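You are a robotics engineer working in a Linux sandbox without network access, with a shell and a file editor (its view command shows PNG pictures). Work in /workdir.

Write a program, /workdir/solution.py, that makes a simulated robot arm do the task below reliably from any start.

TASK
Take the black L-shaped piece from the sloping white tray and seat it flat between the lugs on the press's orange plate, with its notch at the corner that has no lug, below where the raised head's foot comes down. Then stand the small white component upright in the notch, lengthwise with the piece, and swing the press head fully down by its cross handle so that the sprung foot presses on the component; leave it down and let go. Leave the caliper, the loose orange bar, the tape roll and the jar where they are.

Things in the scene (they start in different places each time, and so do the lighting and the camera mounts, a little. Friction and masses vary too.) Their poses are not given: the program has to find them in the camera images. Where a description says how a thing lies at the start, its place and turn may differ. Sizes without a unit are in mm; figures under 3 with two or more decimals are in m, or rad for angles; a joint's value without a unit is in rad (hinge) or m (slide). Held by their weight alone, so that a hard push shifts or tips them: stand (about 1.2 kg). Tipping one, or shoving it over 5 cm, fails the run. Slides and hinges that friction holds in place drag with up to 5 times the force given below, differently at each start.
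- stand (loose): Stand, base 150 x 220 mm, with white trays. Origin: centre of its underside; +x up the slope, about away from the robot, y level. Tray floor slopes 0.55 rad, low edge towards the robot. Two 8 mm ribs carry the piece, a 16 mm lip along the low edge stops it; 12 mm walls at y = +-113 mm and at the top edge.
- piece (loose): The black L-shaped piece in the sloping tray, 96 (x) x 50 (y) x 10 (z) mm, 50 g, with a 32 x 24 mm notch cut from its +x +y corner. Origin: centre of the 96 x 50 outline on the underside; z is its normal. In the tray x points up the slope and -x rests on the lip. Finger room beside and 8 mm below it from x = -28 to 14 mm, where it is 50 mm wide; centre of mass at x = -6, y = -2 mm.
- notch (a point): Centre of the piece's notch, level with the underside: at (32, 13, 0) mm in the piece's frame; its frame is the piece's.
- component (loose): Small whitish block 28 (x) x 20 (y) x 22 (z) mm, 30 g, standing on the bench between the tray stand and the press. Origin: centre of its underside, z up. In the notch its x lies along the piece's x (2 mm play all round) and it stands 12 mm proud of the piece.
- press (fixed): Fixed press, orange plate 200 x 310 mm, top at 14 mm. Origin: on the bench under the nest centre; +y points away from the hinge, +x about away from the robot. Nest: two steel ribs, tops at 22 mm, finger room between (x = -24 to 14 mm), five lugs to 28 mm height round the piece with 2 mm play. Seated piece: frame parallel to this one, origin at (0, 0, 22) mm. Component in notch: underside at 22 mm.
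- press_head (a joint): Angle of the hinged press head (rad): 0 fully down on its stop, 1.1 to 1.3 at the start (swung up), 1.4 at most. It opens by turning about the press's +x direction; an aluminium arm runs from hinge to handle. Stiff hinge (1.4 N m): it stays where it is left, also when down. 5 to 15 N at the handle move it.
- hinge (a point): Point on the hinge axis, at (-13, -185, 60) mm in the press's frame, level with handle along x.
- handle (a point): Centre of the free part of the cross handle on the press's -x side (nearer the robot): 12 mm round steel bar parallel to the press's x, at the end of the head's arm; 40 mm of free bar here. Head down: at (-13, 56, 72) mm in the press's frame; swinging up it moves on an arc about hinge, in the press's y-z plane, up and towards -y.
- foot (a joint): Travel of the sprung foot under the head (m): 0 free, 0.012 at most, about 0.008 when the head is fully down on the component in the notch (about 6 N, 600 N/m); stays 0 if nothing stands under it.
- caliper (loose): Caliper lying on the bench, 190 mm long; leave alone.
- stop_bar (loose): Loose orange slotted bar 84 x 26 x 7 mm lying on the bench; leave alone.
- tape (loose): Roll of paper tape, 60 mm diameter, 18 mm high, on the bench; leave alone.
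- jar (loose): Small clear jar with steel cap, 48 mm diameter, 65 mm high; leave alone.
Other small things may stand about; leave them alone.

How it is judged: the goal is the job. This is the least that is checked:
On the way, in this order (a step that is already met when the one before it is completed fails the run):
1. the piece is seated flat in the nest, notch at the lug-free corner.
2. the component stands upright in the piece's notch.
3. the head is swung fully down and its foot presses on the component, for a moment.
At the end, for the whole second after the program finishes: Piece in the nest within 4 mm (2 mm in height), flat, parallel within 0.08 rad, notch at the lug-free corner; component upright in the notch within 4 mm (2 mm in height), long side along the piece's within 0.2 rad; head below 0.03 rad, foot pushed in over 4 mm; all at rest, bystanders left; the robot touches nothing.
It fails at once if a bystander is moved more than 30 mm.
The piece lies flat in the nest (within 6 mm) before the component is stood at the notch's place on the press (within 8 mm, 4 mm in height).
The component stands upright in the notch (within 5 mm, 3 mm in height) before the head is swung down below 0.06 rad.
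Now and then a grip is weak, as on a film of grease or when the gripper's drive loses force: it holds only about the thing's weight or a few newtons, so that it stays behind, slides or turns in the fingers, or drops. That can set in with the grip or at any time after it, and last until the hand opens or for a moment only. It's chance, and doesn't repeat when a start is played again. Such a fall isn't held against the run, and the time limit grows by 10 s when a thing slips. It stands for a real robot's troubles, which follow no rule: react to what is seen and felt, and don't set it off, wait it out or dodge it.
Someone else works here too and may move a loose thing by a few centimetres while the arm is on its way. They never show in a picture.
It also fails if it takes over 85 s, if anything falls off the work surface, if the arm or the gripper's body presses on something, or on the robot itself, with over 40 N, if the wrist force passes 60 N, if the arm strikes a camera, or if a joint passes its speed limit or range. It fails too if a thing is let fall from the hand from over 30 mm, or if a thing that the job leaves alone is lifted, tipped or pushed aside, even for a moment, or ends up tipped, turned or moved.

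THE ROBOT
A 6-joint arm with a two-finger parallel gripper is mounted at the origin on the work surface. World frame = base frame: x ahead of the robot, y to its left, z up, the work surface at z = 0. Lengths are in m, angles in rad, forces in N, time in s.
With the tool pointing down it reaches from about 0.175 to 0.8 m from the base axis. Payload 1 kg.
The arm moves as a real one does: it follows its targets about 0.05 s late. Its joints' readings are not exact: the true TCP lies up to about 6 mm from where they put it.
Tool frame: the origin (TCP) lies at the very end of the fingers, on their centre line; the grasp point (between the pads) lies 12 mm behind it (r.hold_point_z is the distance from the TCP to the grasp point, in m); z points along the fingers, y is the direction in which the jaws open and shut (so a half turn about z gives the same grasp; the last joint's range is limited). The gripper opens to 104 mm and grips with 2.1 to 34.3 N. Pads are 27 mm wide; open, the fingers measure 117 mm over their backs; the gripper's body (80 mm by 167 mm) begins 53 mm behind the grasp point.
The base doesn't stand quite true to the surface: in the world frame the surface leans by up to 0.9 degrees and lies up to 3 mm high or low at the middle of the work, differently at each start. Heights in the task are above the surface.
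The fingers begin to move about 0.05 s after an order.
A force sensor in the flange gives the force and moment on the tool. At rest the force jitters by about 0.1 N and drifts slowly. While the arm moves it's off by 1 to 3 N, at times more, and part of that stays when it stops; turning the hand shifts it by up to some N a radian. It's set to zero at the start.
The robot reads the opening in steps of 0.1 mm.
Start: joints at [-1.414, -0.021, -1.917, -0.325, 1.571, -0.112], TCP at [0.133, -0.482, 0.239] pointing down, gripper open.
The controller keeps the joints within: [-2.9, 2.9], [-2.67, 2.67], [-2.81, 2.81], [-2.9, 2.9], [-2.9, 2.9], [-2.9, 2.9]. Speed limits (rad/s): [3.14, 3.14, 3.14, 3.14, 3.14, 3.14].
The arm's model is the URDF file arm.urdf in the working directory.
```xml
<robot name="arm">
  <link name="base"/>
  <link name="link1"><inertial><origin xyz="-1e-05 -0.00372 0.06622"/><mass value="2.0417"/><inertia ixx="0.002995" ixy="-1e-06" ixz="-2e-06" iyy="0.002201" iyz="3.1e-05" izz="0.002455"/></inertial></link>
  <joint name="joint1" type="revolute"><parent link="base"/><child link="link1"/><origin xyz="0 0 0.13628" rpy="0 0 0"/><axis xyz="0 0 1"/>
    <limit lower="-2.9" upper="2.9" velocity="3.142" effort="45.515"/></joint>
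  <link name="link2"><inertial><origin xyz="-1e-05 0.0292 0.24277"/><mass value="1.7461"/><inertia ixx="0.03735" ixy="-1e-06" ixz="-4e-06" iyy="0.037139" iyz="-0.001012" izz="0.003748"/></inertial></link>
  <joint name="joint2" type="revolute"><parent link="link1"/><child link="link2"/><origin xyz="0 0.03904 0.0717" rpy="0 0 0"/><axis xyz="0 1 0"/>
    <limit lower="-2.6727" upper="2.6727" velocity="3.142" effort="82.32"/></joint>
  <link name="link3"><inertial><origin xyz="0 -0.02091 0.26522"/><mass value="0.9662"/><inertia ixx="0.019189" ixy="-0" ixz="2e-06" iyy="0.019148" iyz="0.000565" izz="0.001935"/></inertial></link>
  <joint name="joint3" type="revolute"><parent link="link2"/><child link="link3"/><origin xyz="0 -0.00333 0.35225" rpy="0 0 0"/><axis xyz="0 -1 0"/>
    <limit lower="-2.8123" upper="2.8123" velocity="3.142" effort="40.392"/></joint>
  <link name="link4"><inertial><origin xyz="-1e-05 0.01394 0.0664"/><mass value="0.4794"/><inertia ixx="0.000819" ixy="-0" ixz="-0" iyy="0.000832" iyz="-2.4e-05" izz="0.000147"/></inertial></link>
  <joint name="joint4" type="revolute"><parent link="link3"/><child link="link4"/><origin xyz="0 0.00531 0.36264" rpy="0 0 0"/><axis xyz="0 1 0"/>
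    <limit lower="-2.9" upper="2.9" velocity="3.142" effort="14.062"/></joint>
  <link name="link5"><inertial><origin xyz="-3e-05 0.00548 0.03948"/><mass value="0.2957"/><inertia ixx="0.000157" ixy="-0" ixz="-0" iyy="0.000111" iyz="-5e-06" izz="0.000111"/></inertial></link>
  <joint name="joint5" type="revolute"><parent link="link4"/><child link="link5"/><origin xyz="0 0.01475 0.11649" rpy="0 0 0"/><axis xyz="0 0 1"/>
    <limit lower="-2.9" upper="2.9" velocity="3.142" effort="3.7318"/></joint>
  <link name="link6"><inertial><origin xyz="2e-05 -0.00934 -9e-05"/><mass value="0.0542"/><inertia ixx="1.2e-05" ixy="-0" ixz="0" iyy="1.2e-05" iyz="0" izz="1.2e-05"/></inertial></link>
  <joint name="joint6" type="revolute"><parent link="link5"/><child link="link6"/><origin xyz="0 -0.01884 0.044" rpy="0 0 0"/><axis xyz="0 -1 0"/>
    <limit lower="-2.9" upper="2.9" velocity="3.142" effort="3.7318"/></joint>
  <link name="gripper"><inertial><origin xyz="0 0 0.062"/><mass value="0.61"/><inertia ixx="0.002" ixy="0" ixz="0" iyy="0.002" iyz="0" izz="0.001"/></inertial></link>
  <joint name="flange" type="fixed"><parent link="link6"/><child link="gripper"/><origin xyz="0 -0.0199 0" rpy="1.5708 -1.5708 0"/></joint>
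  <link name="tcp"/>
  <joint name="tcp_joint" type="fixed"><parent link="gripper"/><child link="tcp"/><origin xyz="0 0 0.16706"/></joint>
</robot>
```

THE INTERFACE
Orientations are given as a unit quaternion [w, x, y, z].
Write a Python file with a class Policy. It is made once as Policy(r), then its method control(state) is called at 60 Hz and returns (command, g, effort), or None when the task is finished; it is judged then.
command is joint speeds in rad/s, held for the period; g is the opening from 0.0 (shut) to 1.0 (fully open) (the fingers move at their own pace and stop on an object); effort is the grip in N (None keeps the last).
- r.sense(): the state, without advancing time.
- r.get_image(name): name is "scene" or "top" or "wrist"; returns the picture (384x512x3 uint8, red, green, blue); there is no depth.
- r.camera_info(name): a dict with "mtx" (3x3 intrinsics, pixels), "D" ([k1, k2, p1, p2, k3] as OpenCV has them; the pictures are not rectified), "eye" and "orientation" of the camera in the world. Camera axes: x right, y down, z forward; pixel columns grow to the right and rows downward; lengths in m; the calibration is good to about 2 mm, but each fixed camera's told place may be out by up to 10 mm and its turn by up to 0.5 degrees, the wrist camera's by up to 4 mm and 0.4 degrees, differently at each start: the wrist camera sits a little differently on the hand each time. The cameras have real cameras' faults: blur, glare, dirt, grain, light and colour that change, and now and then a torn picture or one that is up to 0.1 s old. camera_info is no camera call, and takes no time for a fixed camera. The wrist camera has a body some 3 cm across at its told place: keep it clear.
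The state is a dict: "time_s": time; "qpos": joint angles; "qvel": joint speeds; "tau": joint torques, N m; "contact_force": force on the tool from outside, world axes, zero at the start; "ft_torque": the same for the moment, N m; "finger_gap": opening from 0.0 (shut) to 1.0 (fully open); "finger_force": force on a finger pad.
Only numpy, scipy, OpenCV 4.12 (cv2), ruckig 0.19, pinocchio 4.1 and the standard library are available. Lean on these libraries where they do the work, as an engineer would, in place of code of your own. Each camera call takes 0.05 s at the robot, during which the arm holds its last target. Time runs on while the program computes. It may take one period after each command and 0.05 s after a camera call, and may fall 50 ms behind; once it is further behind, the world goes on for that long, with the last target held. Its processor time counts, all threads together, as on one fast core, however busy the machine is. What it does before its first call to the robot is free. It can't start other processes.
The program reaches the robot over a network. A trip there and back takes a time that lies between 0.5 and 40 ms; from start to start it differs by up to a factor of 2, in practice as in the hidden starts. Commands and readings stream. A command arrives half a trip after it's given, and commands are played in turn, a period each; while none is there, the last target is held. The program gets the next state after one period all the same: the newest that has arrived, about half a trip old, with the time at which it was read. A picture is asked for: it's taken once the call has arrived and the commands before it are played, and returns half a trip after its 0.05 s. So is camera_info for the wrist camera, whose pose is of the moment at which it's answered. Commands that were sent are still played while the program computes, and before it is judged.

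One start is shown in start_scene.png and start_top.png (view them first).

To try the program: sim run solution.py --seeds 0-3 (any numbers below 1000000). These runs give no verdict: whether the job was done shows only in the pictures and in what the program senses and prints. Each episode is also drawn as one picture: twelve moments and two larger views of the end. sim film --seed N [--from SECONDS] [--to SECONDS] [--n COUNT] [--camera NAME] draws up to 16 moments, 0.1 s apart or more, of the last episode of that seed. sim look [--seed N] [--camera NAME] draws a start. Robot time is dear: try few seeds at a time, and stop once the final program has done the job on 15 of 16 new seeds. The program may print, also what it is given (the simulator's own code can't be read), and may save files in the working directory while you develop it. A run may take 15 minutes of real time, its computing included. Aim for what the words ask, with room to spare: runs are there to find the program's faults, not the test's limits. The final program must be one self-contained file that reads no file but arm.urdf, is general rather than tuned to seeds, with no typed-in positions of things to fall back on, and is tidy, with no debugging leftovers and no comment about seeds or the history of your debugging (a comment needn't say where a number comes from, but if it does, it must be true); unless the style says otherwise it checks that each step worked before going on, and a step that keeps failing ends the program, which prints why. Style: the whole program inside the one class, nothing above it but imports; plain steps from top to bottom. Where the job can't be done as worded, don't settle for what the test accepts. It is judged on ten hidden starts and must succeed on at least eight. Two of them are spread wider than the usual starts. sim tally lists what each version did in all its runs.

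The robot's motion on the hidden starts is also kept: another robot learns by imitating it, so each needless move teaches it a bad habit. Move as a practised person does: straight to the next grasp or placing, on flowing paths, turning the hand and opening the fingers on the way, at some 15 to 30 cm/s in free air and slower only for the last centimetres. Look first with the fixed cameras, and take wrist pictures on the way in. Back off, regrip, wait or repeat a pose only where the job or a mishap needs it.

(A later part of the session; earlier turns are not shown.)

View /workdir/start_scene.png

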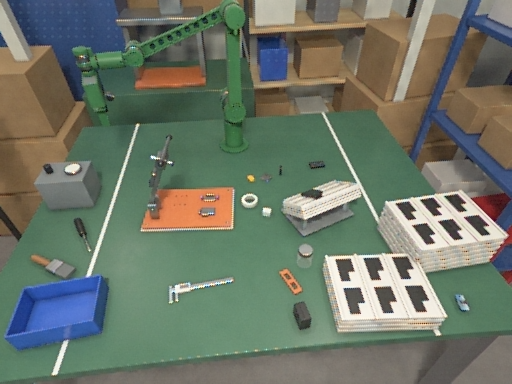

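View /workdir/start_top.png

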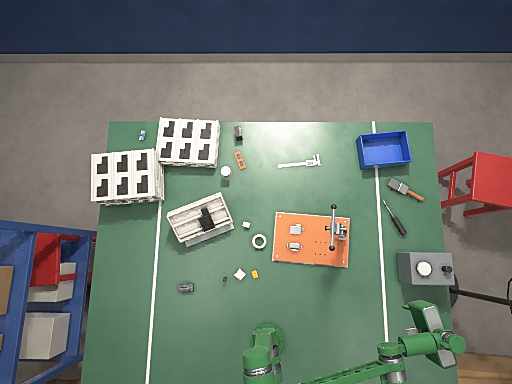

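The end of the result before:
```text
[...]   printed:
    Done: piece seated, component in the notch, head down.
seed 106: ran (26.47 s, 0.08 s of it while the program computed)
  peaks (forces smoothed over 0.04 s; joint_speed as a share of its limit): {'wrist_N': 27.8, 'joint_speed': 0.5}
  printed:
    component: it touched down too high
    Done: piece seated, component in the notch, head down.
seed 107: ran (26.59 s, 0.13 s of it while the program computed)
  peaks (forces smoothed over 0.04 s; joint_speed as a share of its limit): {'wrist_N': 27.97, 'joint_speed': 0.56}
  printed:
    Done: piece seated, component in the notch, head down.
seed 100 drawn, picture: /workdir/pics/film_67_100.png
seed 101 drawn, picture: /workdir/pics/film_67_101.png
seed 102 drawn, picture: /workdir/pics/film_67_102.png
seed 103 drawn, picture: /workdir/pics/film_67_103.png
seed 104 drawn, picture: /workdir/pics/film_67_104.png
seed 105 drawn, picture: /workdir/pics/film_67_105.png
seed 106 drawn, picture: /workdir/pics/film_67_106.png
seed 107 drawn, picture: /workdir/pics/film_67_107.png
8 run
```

```bash
cd /workdir && cat > dev/ends.py <<'E'
import sys,glob,subprocess,cv2,numpy as np,re
out=[]
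for a in sys.argv[1:]:
    s,T=a.split(':'); T=float(T)
    f=sorted(glob.glob(f'pics/film_*_{s}.png'),key=lambda n:int(n.split('_')[1]))[-1]; im=cv2.imread(f)
    end=cv2.resize(im[675:,:600],(400,300)); top=cv2.resize(im[675+100:675+400,600+100:600+500],(400,300))
    o=subprocess.run(f'sim film --seed {s} --from {T-8.6:.1f} --to {T-5.1:.1f} --n 2 --camera wrist',shell=True,capture_output=True,text=True).stdout
    w=cv2.imread(re.search(r'/workdir\S+png',o).group(0)); w=cv2.resize(w,None,fx=300/w.shape[0],fy=300/w.shape[0])[:,:800]
    row=np.hstack([w,end,top]); cv2.putText(row,s,(5,290),0,1,(0,255,255),2); out.append(row)
cv2.imwrite('dev/a.png',np.vstack(out[:4])); cv2.imwrite('dev/b.png',np.vstack(out[4:]))
E
python3 dev/ends.py 100:25.3 101:25.6 102:25.5 103:24.8 104:25 105:27.3 106:26.5 107:26.6
```

View /workdir/dev/a.png

View /workdir/dev/b.png

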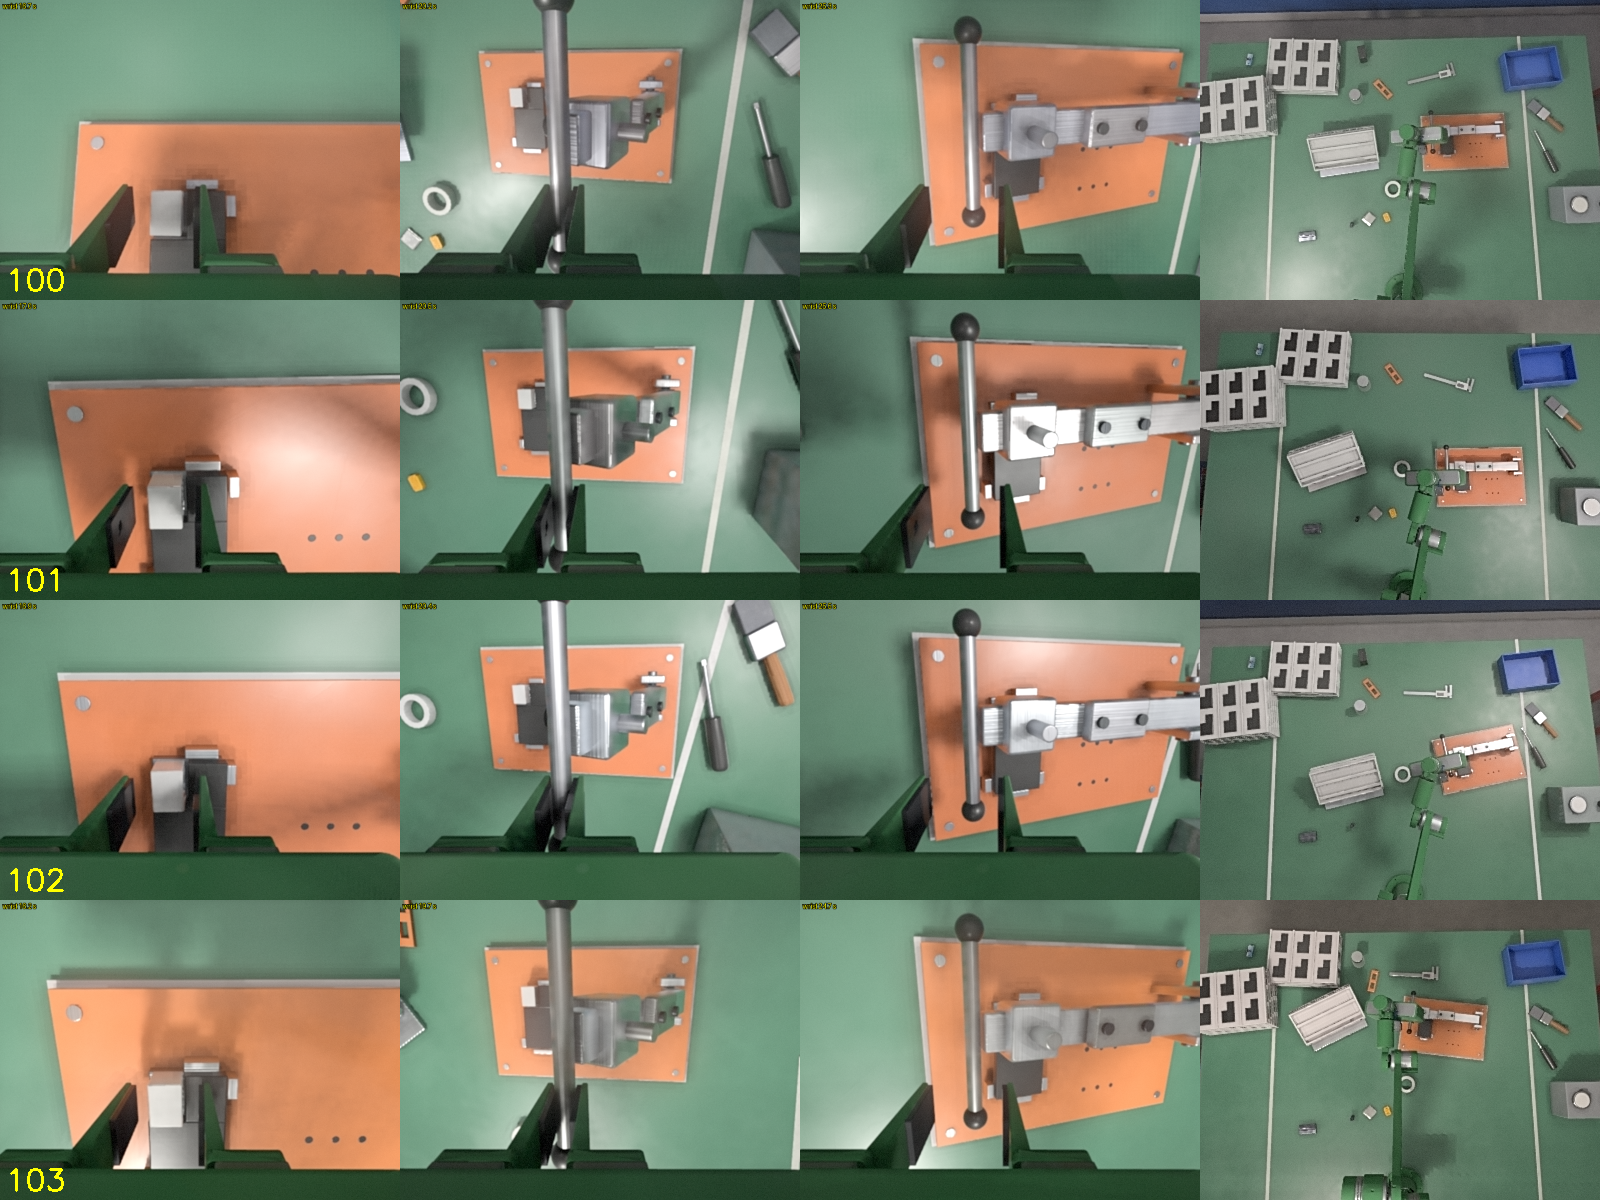

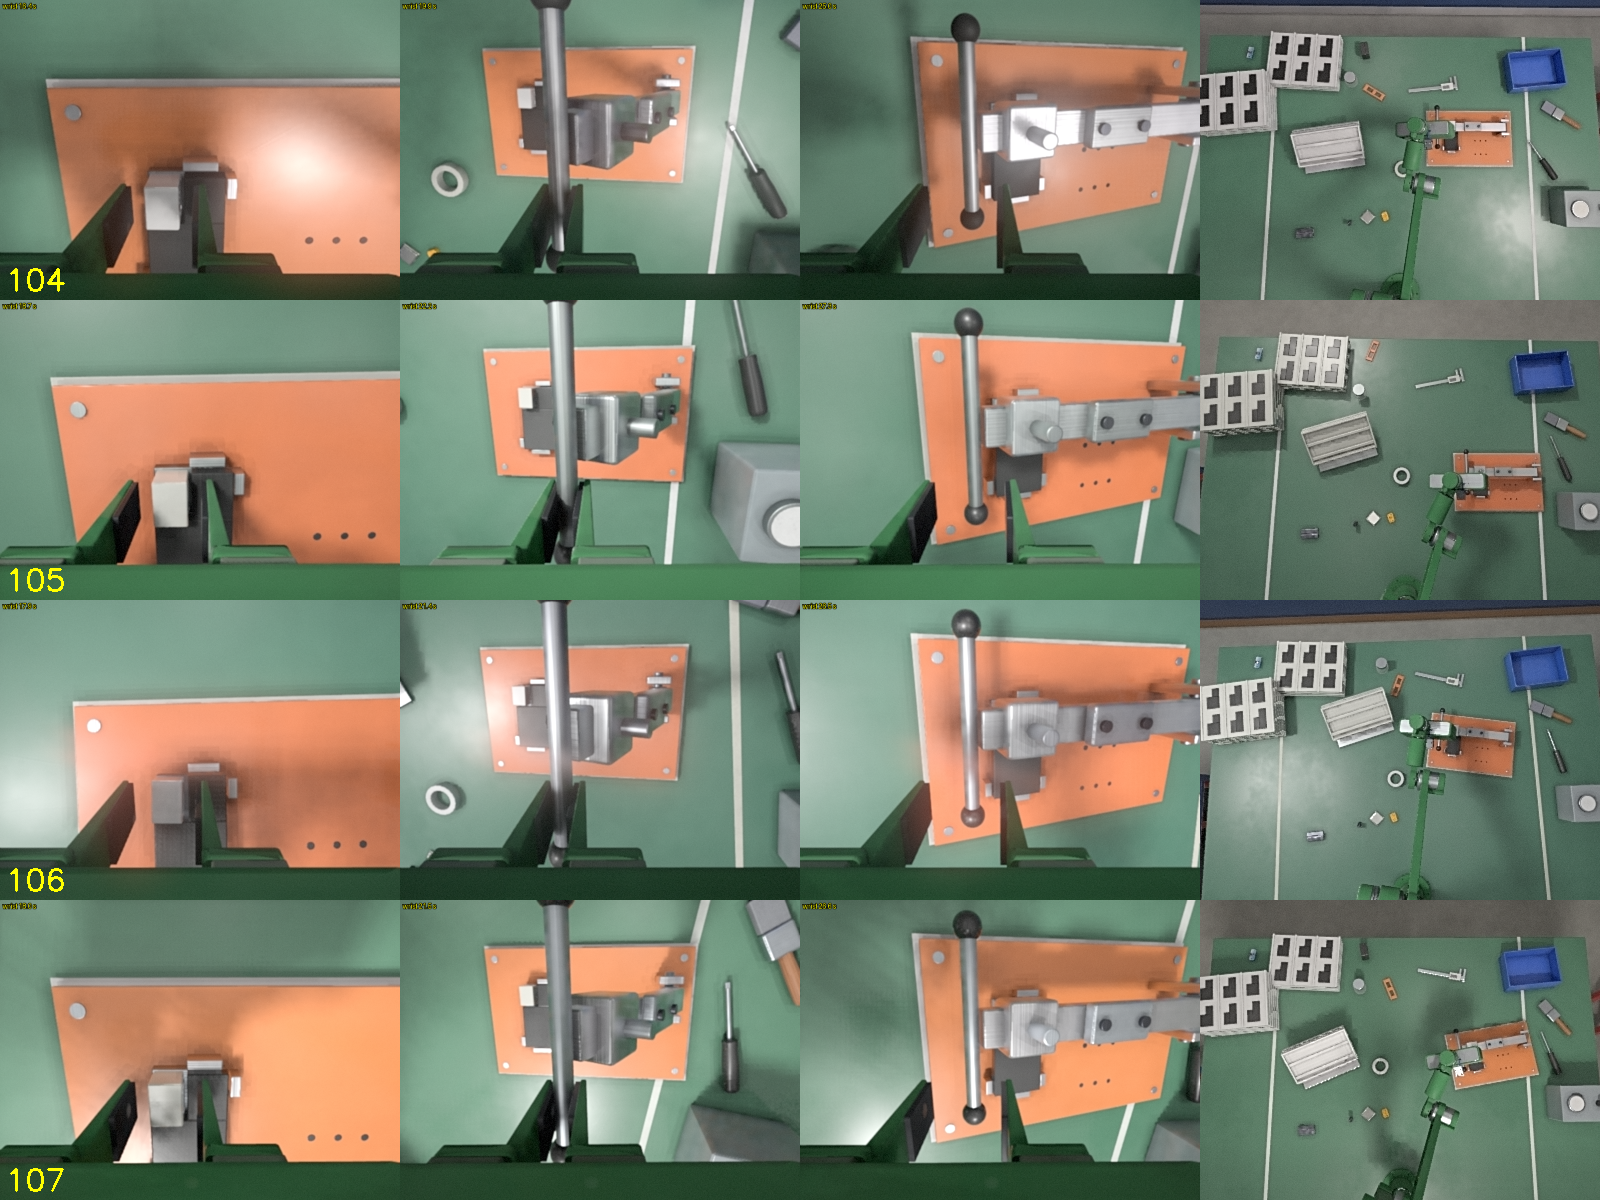

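```bash
cd /workdir && sim run solution.py --seeds 108-115
```

```text
seed 108: ran (25.4 s, 0.12 s of it while the program computed)
  peaks (forces smoothed over 0.04 s; joint_speed as a share of its limit): {'wrist_N': 29.14, 'joint_speed': 0.36}; upsets: ['component was moved 27 mm at 3.2 s']
  printed:
    Done: piece seated, component in the notch, head down.
seed 109: ran (26.28 s, 0.23 s of it while the program computed)
  peaks (forces smoothed over 0.04 s; joint_speed as a share of its limit): {'wrist_N': 30.04, 'joint_speed': 0.4}
  printed:
    Done: piece seated, component in the notch, head down.
seed 110: ran (25.6 s, 0.17 s of it while the program computed)
  peaks (forces smoothed over 0.04 s; joint_speed as a share of its limit): {'wrist_N': 29.7, 'joint_speed': 0.34}
  printed:
    Done: piece seated, component in the notch, head down.
seed 111: ran (28.77 s, 0.18 s of it while the program computed)
  peaks (forces smoothed over 0.04 s; joint_speed as a share of its limit): {'wrist_N': 27.22, 'joint_speed': 0.34}
  printed:
    component: it slipped in the fingers
    Done: piece seated, component in the notch, head down.
seed 112: ran (26.15 s, 0.19 s of it while the program computed)
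  peaks (forces smoothed over 0.04 s; joint_speed as a share of its limit): {'wrist_N': 29.48, 'joint_speed': 0.51}
  printed:
    Done: piece seated, component in the notch, head down.
seed 113: ran (25.97 s, 0.12 s of it while the program computed)
  peaks (forces smoothed over 0.04 s; joint_speed as a share of its limit): {'wrist_N': 28.0, 'joint_speed': 0.52}
  printed:
    Done: piece seated, component in the notch, head down.
seed 114: ran (25.08 s, 0.06 s of it while the program computed)
  peaks (forces smoothed over 0.04 s; joint_speed as a share of its limit): {'wrist_N': 26.6, 'joint_speed': 0.41}
  printed:
    Done: piece seated, component in the notch, head down.
seed 115: ran (24.85 s, 0.17 s of it while the program computed)
  peaks (forces smoothed over 0.04 s; joint_speed as a share of its limit): {'wrist_N': 26.17, 'joint_speed': 0.45}
  printed:
    Done: piece seated, component in the notch, head down.
seed 108 drawn, picture: /workdir/pics/film_75_108.png
seed 109 drawn, picture: /workdir/pics/film_75_109.png
seed 110 drawn, picture: /workdir/pics/film_75_110.png
seed 111 drawn, picture: /workdir/pics/film_75_111.png
seed 112 drawn, picture: /workdir/pics/film_75_112.png
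seed 113 drawn, picture: /workdir/pics/film_75_113.png
seed 114 drawn, picture: /workdir/pics/film_75_114.png
seed 115 drawn, picture: /workdir/pics/film_75_115.png
8 run
```

```bash
cd /workdir && python3 dev/ends.py 108:25.4 109:26.3 110:25.6 111:28.8 112:26.2 113:26 114:25.1 115:24.9; sim tally; sed -n '1,58p;235,330p' solution.py; grep -n -i "seed\|debug\|TODO\|print(" solution.py
```

View /workdir/dev/a.png

View /workdir/dev/b.png

```text
versions 1-1: 2 runs
version 2, dev/probe0.py: 22 runs, on seeds 2-23; peak wrist force 0 N, highest fall 0 mm, largest shift of a thing to be left alone 0 mm
version 3, dev/survey.py: 1 runs, on seeds 7; peak wrist force 3 N, highest fall 0 mm, largest shift of a thing to be left alone 0 mm
version 4, dev/dbg.py: 1 runs, on seeds 7; peak wrist force 33 N, highest fall 0 mm, largest shift of a thing to be left alone 0 mm
version 5, dev/dbg.py: 4 runs, on seeds 0-3; peak wrist force 30 N, highest fall 1 mm, largest shift of a thing to be left alone 0 mm
version 6, dev/dbg.py: 8 runs, on seeds 3-10; peak wrist force 31 N, highest fall 0 mm, largest shift of a thing to be left alone 0 mm
version 7, dev/dbg.py: 3 runs, on seeds 5-6,10; peak wrist force 5 N, highest fall 0 mm, largest shift of a thing to be left alone 0 mm
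version 8, dev/dbg.py: 8 runs, on seeds 5-6,11-16; peak wrist force 30 N, highest fall 0 mm, largest shift of a thing to be left alone 0 mm
version 9, dev/dbg.py: 3 runs, on seeds 11-13; peak wrist force 30 N, highest fall 87 mm, largest shift of a thing to be left alone 12 mm
version 10, dev/dbg.py: 3 runs, on seeds 11-13; peak wrist force 17 N, highest fall 107 mm, largest shift of a thing to be left alone 0 mm
version 11, dev/dbg.py: 3 runs, on seeds 11-13; peak wrist force 27 N, highest fall 106 mm, largest shift of a thing to be left alone 1 mm
version 12, dev/dbg.py: 1 runs, on seeds 11; peak wrist force 27 N, highest fall 0 mm, largest shift of a thing to be left alone 0 mm
version 13, solution.py as it stands: 16 runs, on seeds 100-115; peak wrist force 30 N, highest fall 0 mm, largest shift of a thing to be left alone 0 mm
import itertools
from types import SimpleNamespace

import cv2
import numpy as np
import pinocchio as pin
import ruckig
from scipy.interpolate import BSpline, CubicHermiteSpline
from scipy.ndimage import maximum_filter
from scipy.optimize import lsq_linear
from scipy.spatial.transform import Rotation
from scipy.special import betainc


class Policy:
    """Seats the piece, stands the component in its notch and swings the press head down.

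    Poses are 4x4 matrices in metres; shapes are written in millimetres. The "hand" frame is
    the tool frame turned over, so that a hand pointing straight down is parallel to the world:
    z runs back along the fingers, the jaws move along y and the camera sits on the +x side.
    """

    DT = 1 / 60
    FLIP = np.diag([1.0, -1.0, -1.0, 1.0])
    OPENING = 0.104
    SLOPE = 0.55
    TRIES = 5
    RADIUS = np.hypot(0.241, 0.012)  # hinge to handle
    HANDLE_RISE = np.arctan2(0.012, 0.241)  # of that line when the head is down

    # Mixes of red, green and blue in which a surface stands out from what lies around it.
    DARK = np.float32([[-0.7, -0.1, -0.2]])
    WHITE = np.float32([[0.3, -0.7, 1.0]])
    ORANGE = np.float32([[1.0, -0.65, -0.65]])
    STEEL = np.float32([[-0.3, 0.0, 1.0]])
    NOT_GREEN = np.float32([[1.0, -1.0, 0.0]])
    NOT_ORANGE = np.float32([[-1.0, 0.5, 0.5]])
    ANY = np.float32(0.7 * np.eye(3))  # any change of colour or brightness
    HUE = np.float32(1.5 * np.eye(3) - 0.5)  # any change of colour alone

    def __init__(self, r):
        cv2.setNumThreads(1)
        self.r = r
        self.model = pin.buildModelFromUrdf("arm.urdf")
        self.data = self.model.createData()
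        self.tcp = self.model.getFrameId("tcp")
        self.describe_things()
        self.maps = {}
        self.force = np.zeros(3)
        self.opening, self.effort = self.OPENING, 25.0
        self.looks = 0
        self.seat = self.frame(z=0.022)  # the piece's pose in the nest
        self.steps = self.job()

    def control(self, state):
        self.state = state
        self.force += 0.4 * (state["contact_force"] - self.force)
        try:
            for quarter, lean in itertools.product(range(4), (0, 0.25, -0.25, 0.45, -0.45)):
                # A leaning hand keeps the low corner of its pads above the top of the piece.
                corner, across = np.sign(lean) * 0.012, quarter % 2
                grasp = (thing.pose @ self.frame(z=0.013, yaw=quarter * np.pi / 2)
                         @ self.frame(corner - 0.016 * lean, pitch=lean) @ self.frame(-corner))
                options.append((across + 8 * abs(lean), grasp, (0.02, 0.028)[across]))
        bearing, now = np.arctan2(thing.pose[1, 3], thing.pose[0, 3]), self.coords(self.aim())[3]
        best, least = None, np.inf
        for cost, grasp, width in sorted(options, key=lambda option: option[0]):
            yaw = self.near(self.coords(grasp)[3], bearing)
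            final = self.coords(self.press)[3] + abs(np.sin(self.offset(thing.pose, grasp)[3])) * np.pi / 2
            cost += abs(yaw - now) + abs(yaw - final)
            if abs(yaw - bearing) < 2.4 and cost < least:
                opening = min(width + thing.slack, self.OPENING)
                cost += 600 * max(0, 0.012 - self.clearance([grasp, grasp @ self.frame(z=0.03)], opening))
                if cost < least:
                    best, least = (grasp, width, opening), cost
        return best

    def in_tray(self, pose):
        x, y, z, yaw, pitch, roll = np.abs(self.offset(self.stand @ self.tray_in_stand, pose))
        return x < 0.03 and y < 0.1 and z < 0.02 and max(yaw, pitch, roll) < 0.2

    def target(self, thing):
        if thing is self.piece:
            return self.press @ self.frame(z=0.022)
        return self.press @ self.seat @ self.frame(0.0324, 0.0134)

    def hand_for_placing(self, thing):
        turns = (0,) if thing is self.piece else (0, np.pi)
        hands = [self.target(thing) @ self.frame(yaw=turn) @ np.linalg.inv(thing.held) for turn in turns]
        return min(hands, key=lambda hand: abs(self.offset(self.press, hand)[3] - 0.7))

    def handle(self, angle):
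        """The handle's pose: x along the bar, y the way it swings up, z towards the hinge."""
        hinge = self.press @ self.frame(0, -0.185, 0.06, roll=angle + self.HANDLE_RISE)
        return hinge @ self.frame(y=self.RADIUS, roll=np.pi / 2)

    def hand_on_handle(self, angle):
        """The hand turns a little with the head, so that the pads never push wholly by friction."""
        _, y, z = self.offset(self.press, self.handle(angle))[:3]
        return self.press @ self.frame(-0.01, y, z, roll=0.35 * angle - 0.3) @ self.frame(z=-0.013)

    def clearance(self, hands, opening):
        """The least distance between the hand, at any of these poses, and what stands on the bench."""
        fingers = [(x, s * (opening / 2 + y), z) for x in (-0.0135, 0, 0.0135) for s in (-1, 1)
                   for y, z in ((0, 0), (0.0065, 0), (0.008, 0.02), (0.01, 0.04), (0.035, 0.064))]
        points = np.vstack([self.carry(hand, np.vstack([self.body, fingers])) for hand in hands])
        handle = self.handle(self.angle)
        obstacles = [(self.stand @ self.tray_in_stand, self.tray_box, 0), (self.stand, self.base_box, 0),
                     (self.press, self.box(-102, 102, -227, 87, -50, 14), 0),
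                     (handle, self.box(-48, 112, -10, 10, -10, 10), 0), (handle, self.box(10, 54, -40, 36, 10, 250), 0),
                     (self.tape, self.box(0, 0, 0, 0, 0, 18), 0.03), (self.jar, self.box(0, 0, 0, 0, 0, 65), 0.024)]
        least = np.inf
        for pose, corners, radius in obstacles:
            local = self.carry(np.linalg.inv(pose), points)
            out = np.maximum(corners[0] - local, local - corners[-1])
            flat = np.hypot(*np.maximum(out[:, :2], 0).T) + np.minimum(np.maximum(out[:, 0], out[:, 1]), 0) - radius
            least = min(least, np.maximum(flat, out[:, 2]).min())
        return least

    # ------------------------------------------------------------------ finding things

    def find_camera_mount(self):
        """Corrects the wrist camera's told place on the hand from where it sees the fingers."""
        told = np.linalg.inv(self.hand()) @ self.told_pose(self.lens["wrist"])
        shape = [(self.DARK, [self.carry(np.linalg.inv(told), line) for line in self.finger_lines])]
        for _ in range(3):
            view = self.picture("wrist")
            view.pose = np.eye(4)
            guesses = self.search([view], shape, np.eye(4), (0.005, 0.005), 0.001, count=1)
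            shift, quality = self.best_fit([view], shape, guesses, [0.003] * 3 + [0.003] * 3)
            if quality > 0.6:
                break
        self.mount = told @ np.linalg.inv(shift)

    def survey(self):
        """Finds everything roughly with the two fixed cameras."""
        upright, ahead = [0.02, 0.02, 0.001, 0.001, 0.001, 0.1], self.frame(0.5)
        for _ in range(3):
            views = [self.picture("top"), self.picture("scene")]
            guesses = self.search(views, self.plate_shape, ahead, (0.3, 0.5), 0.025, np.arange(-0.6, 0.61, 0.15), 1)
            plates = [self.best_fit([view], self.plate_shape, guesses, upright, 8) for view in views]
            if min(quality for _, quality in plates) > 0.4:
                break
        if max(quality for _, quality in plates) < 0.4:
            raise RuntimeError("the press is not seen")
        x, y, _, yaw = np.average([self.coords(pose)[:4] for pose, _ in plates], 0, [q ** 2 for _, q in plates])
        self.press = self.frame(x, y, 0, yaw)
        for view, (pose, quality) in zip(views, plates):  # make the two cameras agree on the plate
            if quality > 0.4:
                view.pose = self.frame(*(self.press - pose)[:3, 3]) @ view.pose

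        # The stand: the white tray that shows a sloping piece to the camera above.
        stands = []
        guesses = self.search(views, self.stand_shape, ahead, (0.26, 0.56), 0.02, np.arange(-0.6, 1.01, 0.15), 4)
61:            print(f"Stopped: {why}")
76:        print("Done: piece seated, component in the notch, head down.")
86:            print(f"{thing.name}: {trouble}")
130:                print(f"{thing.name}: it touched down too high")
192:                print(f"head: still {self.angle:.2f} rad open")
```

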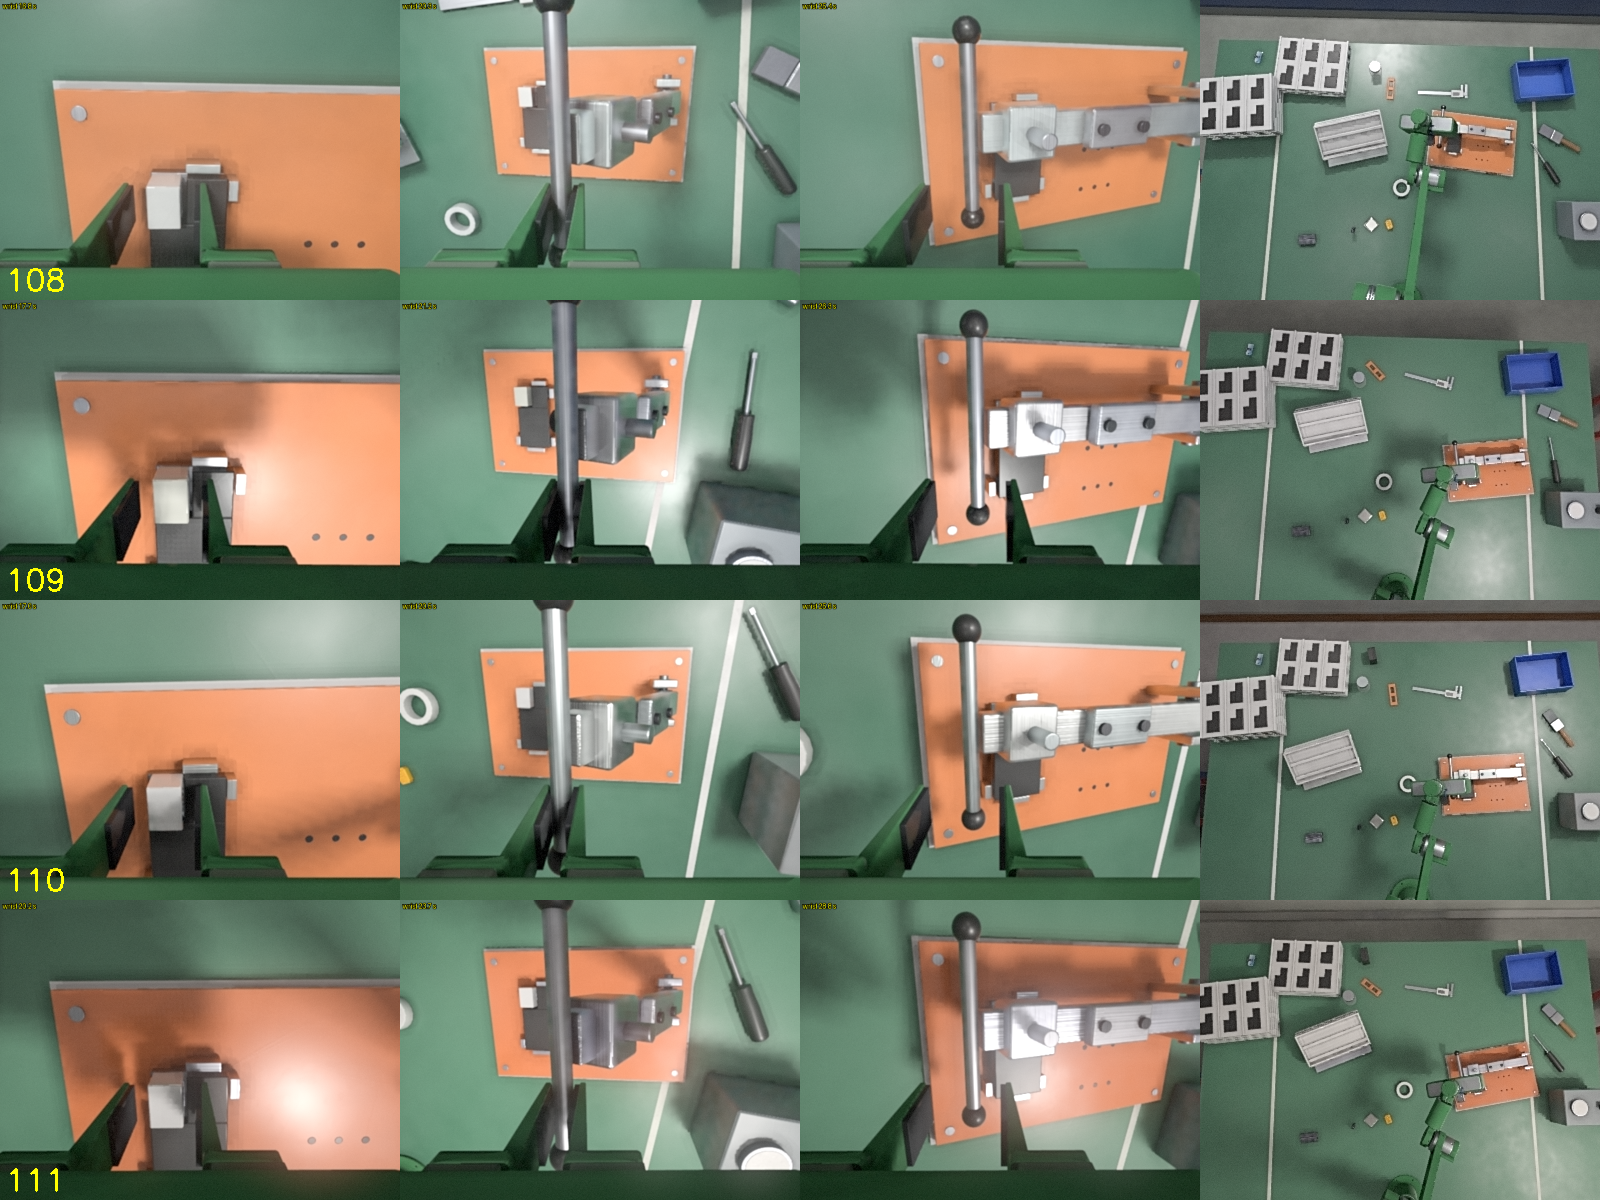

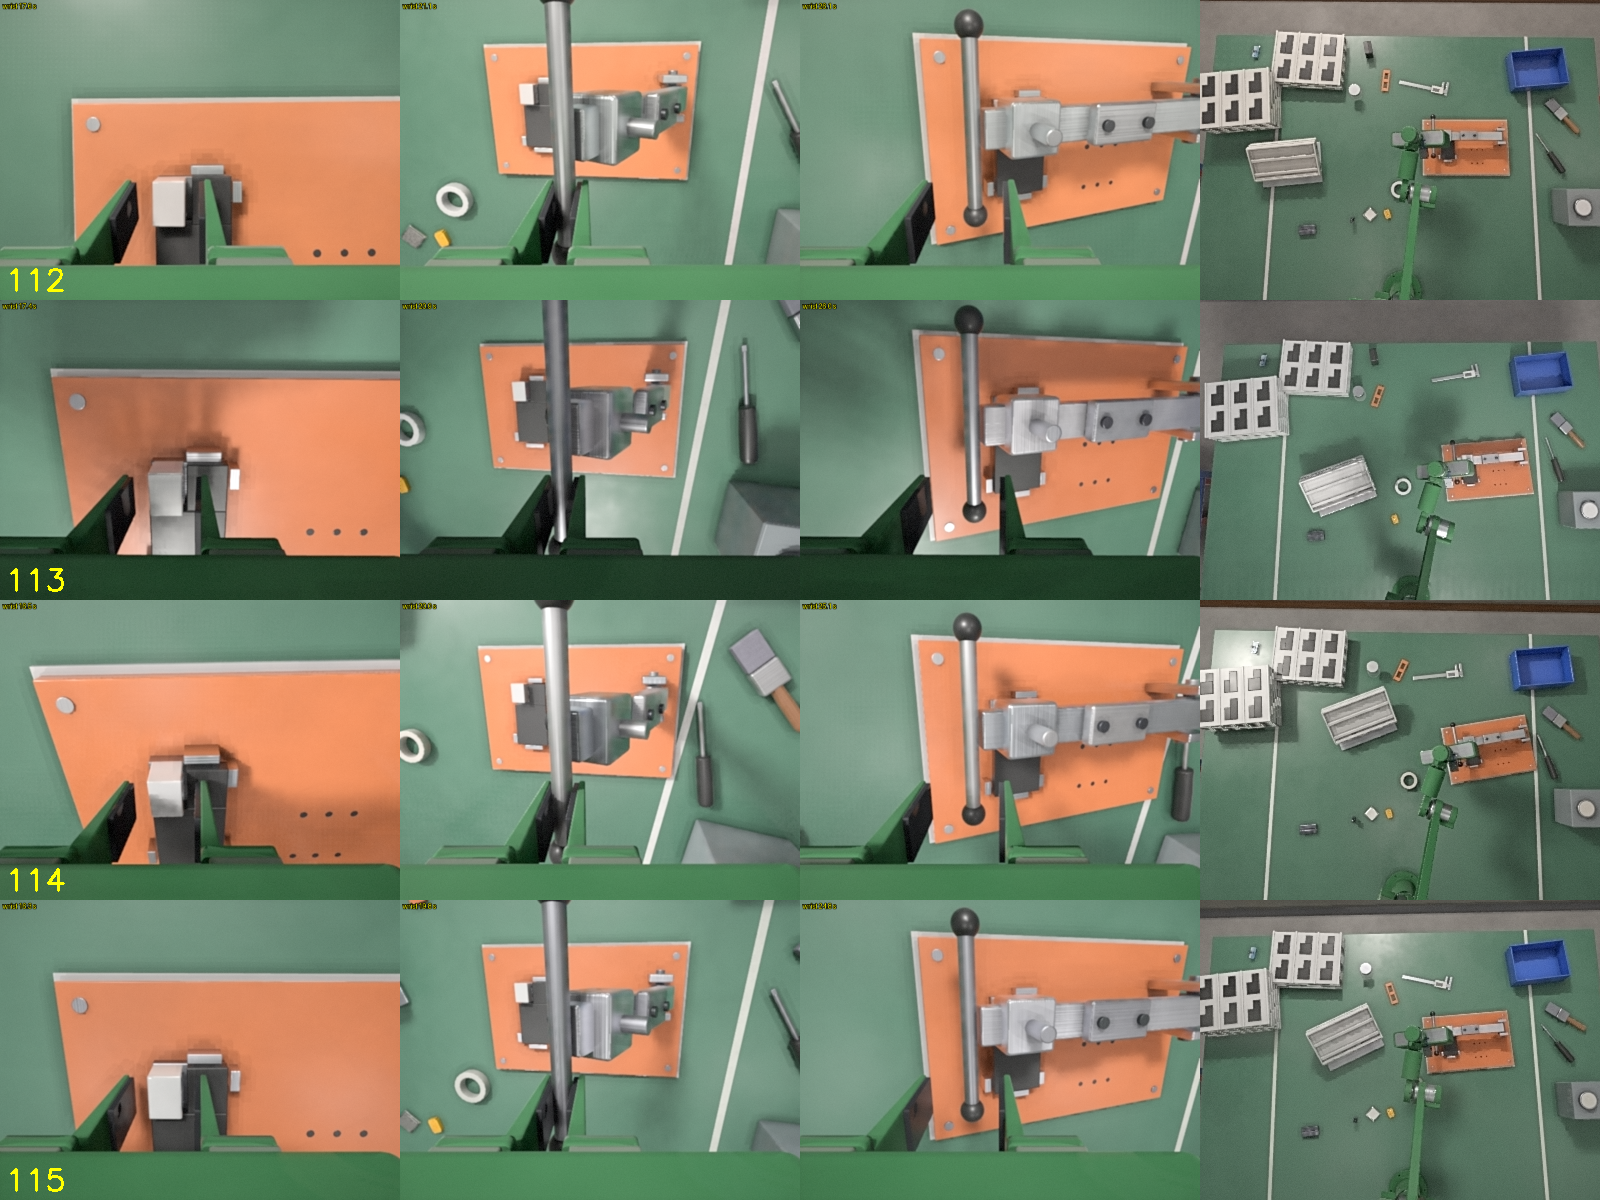

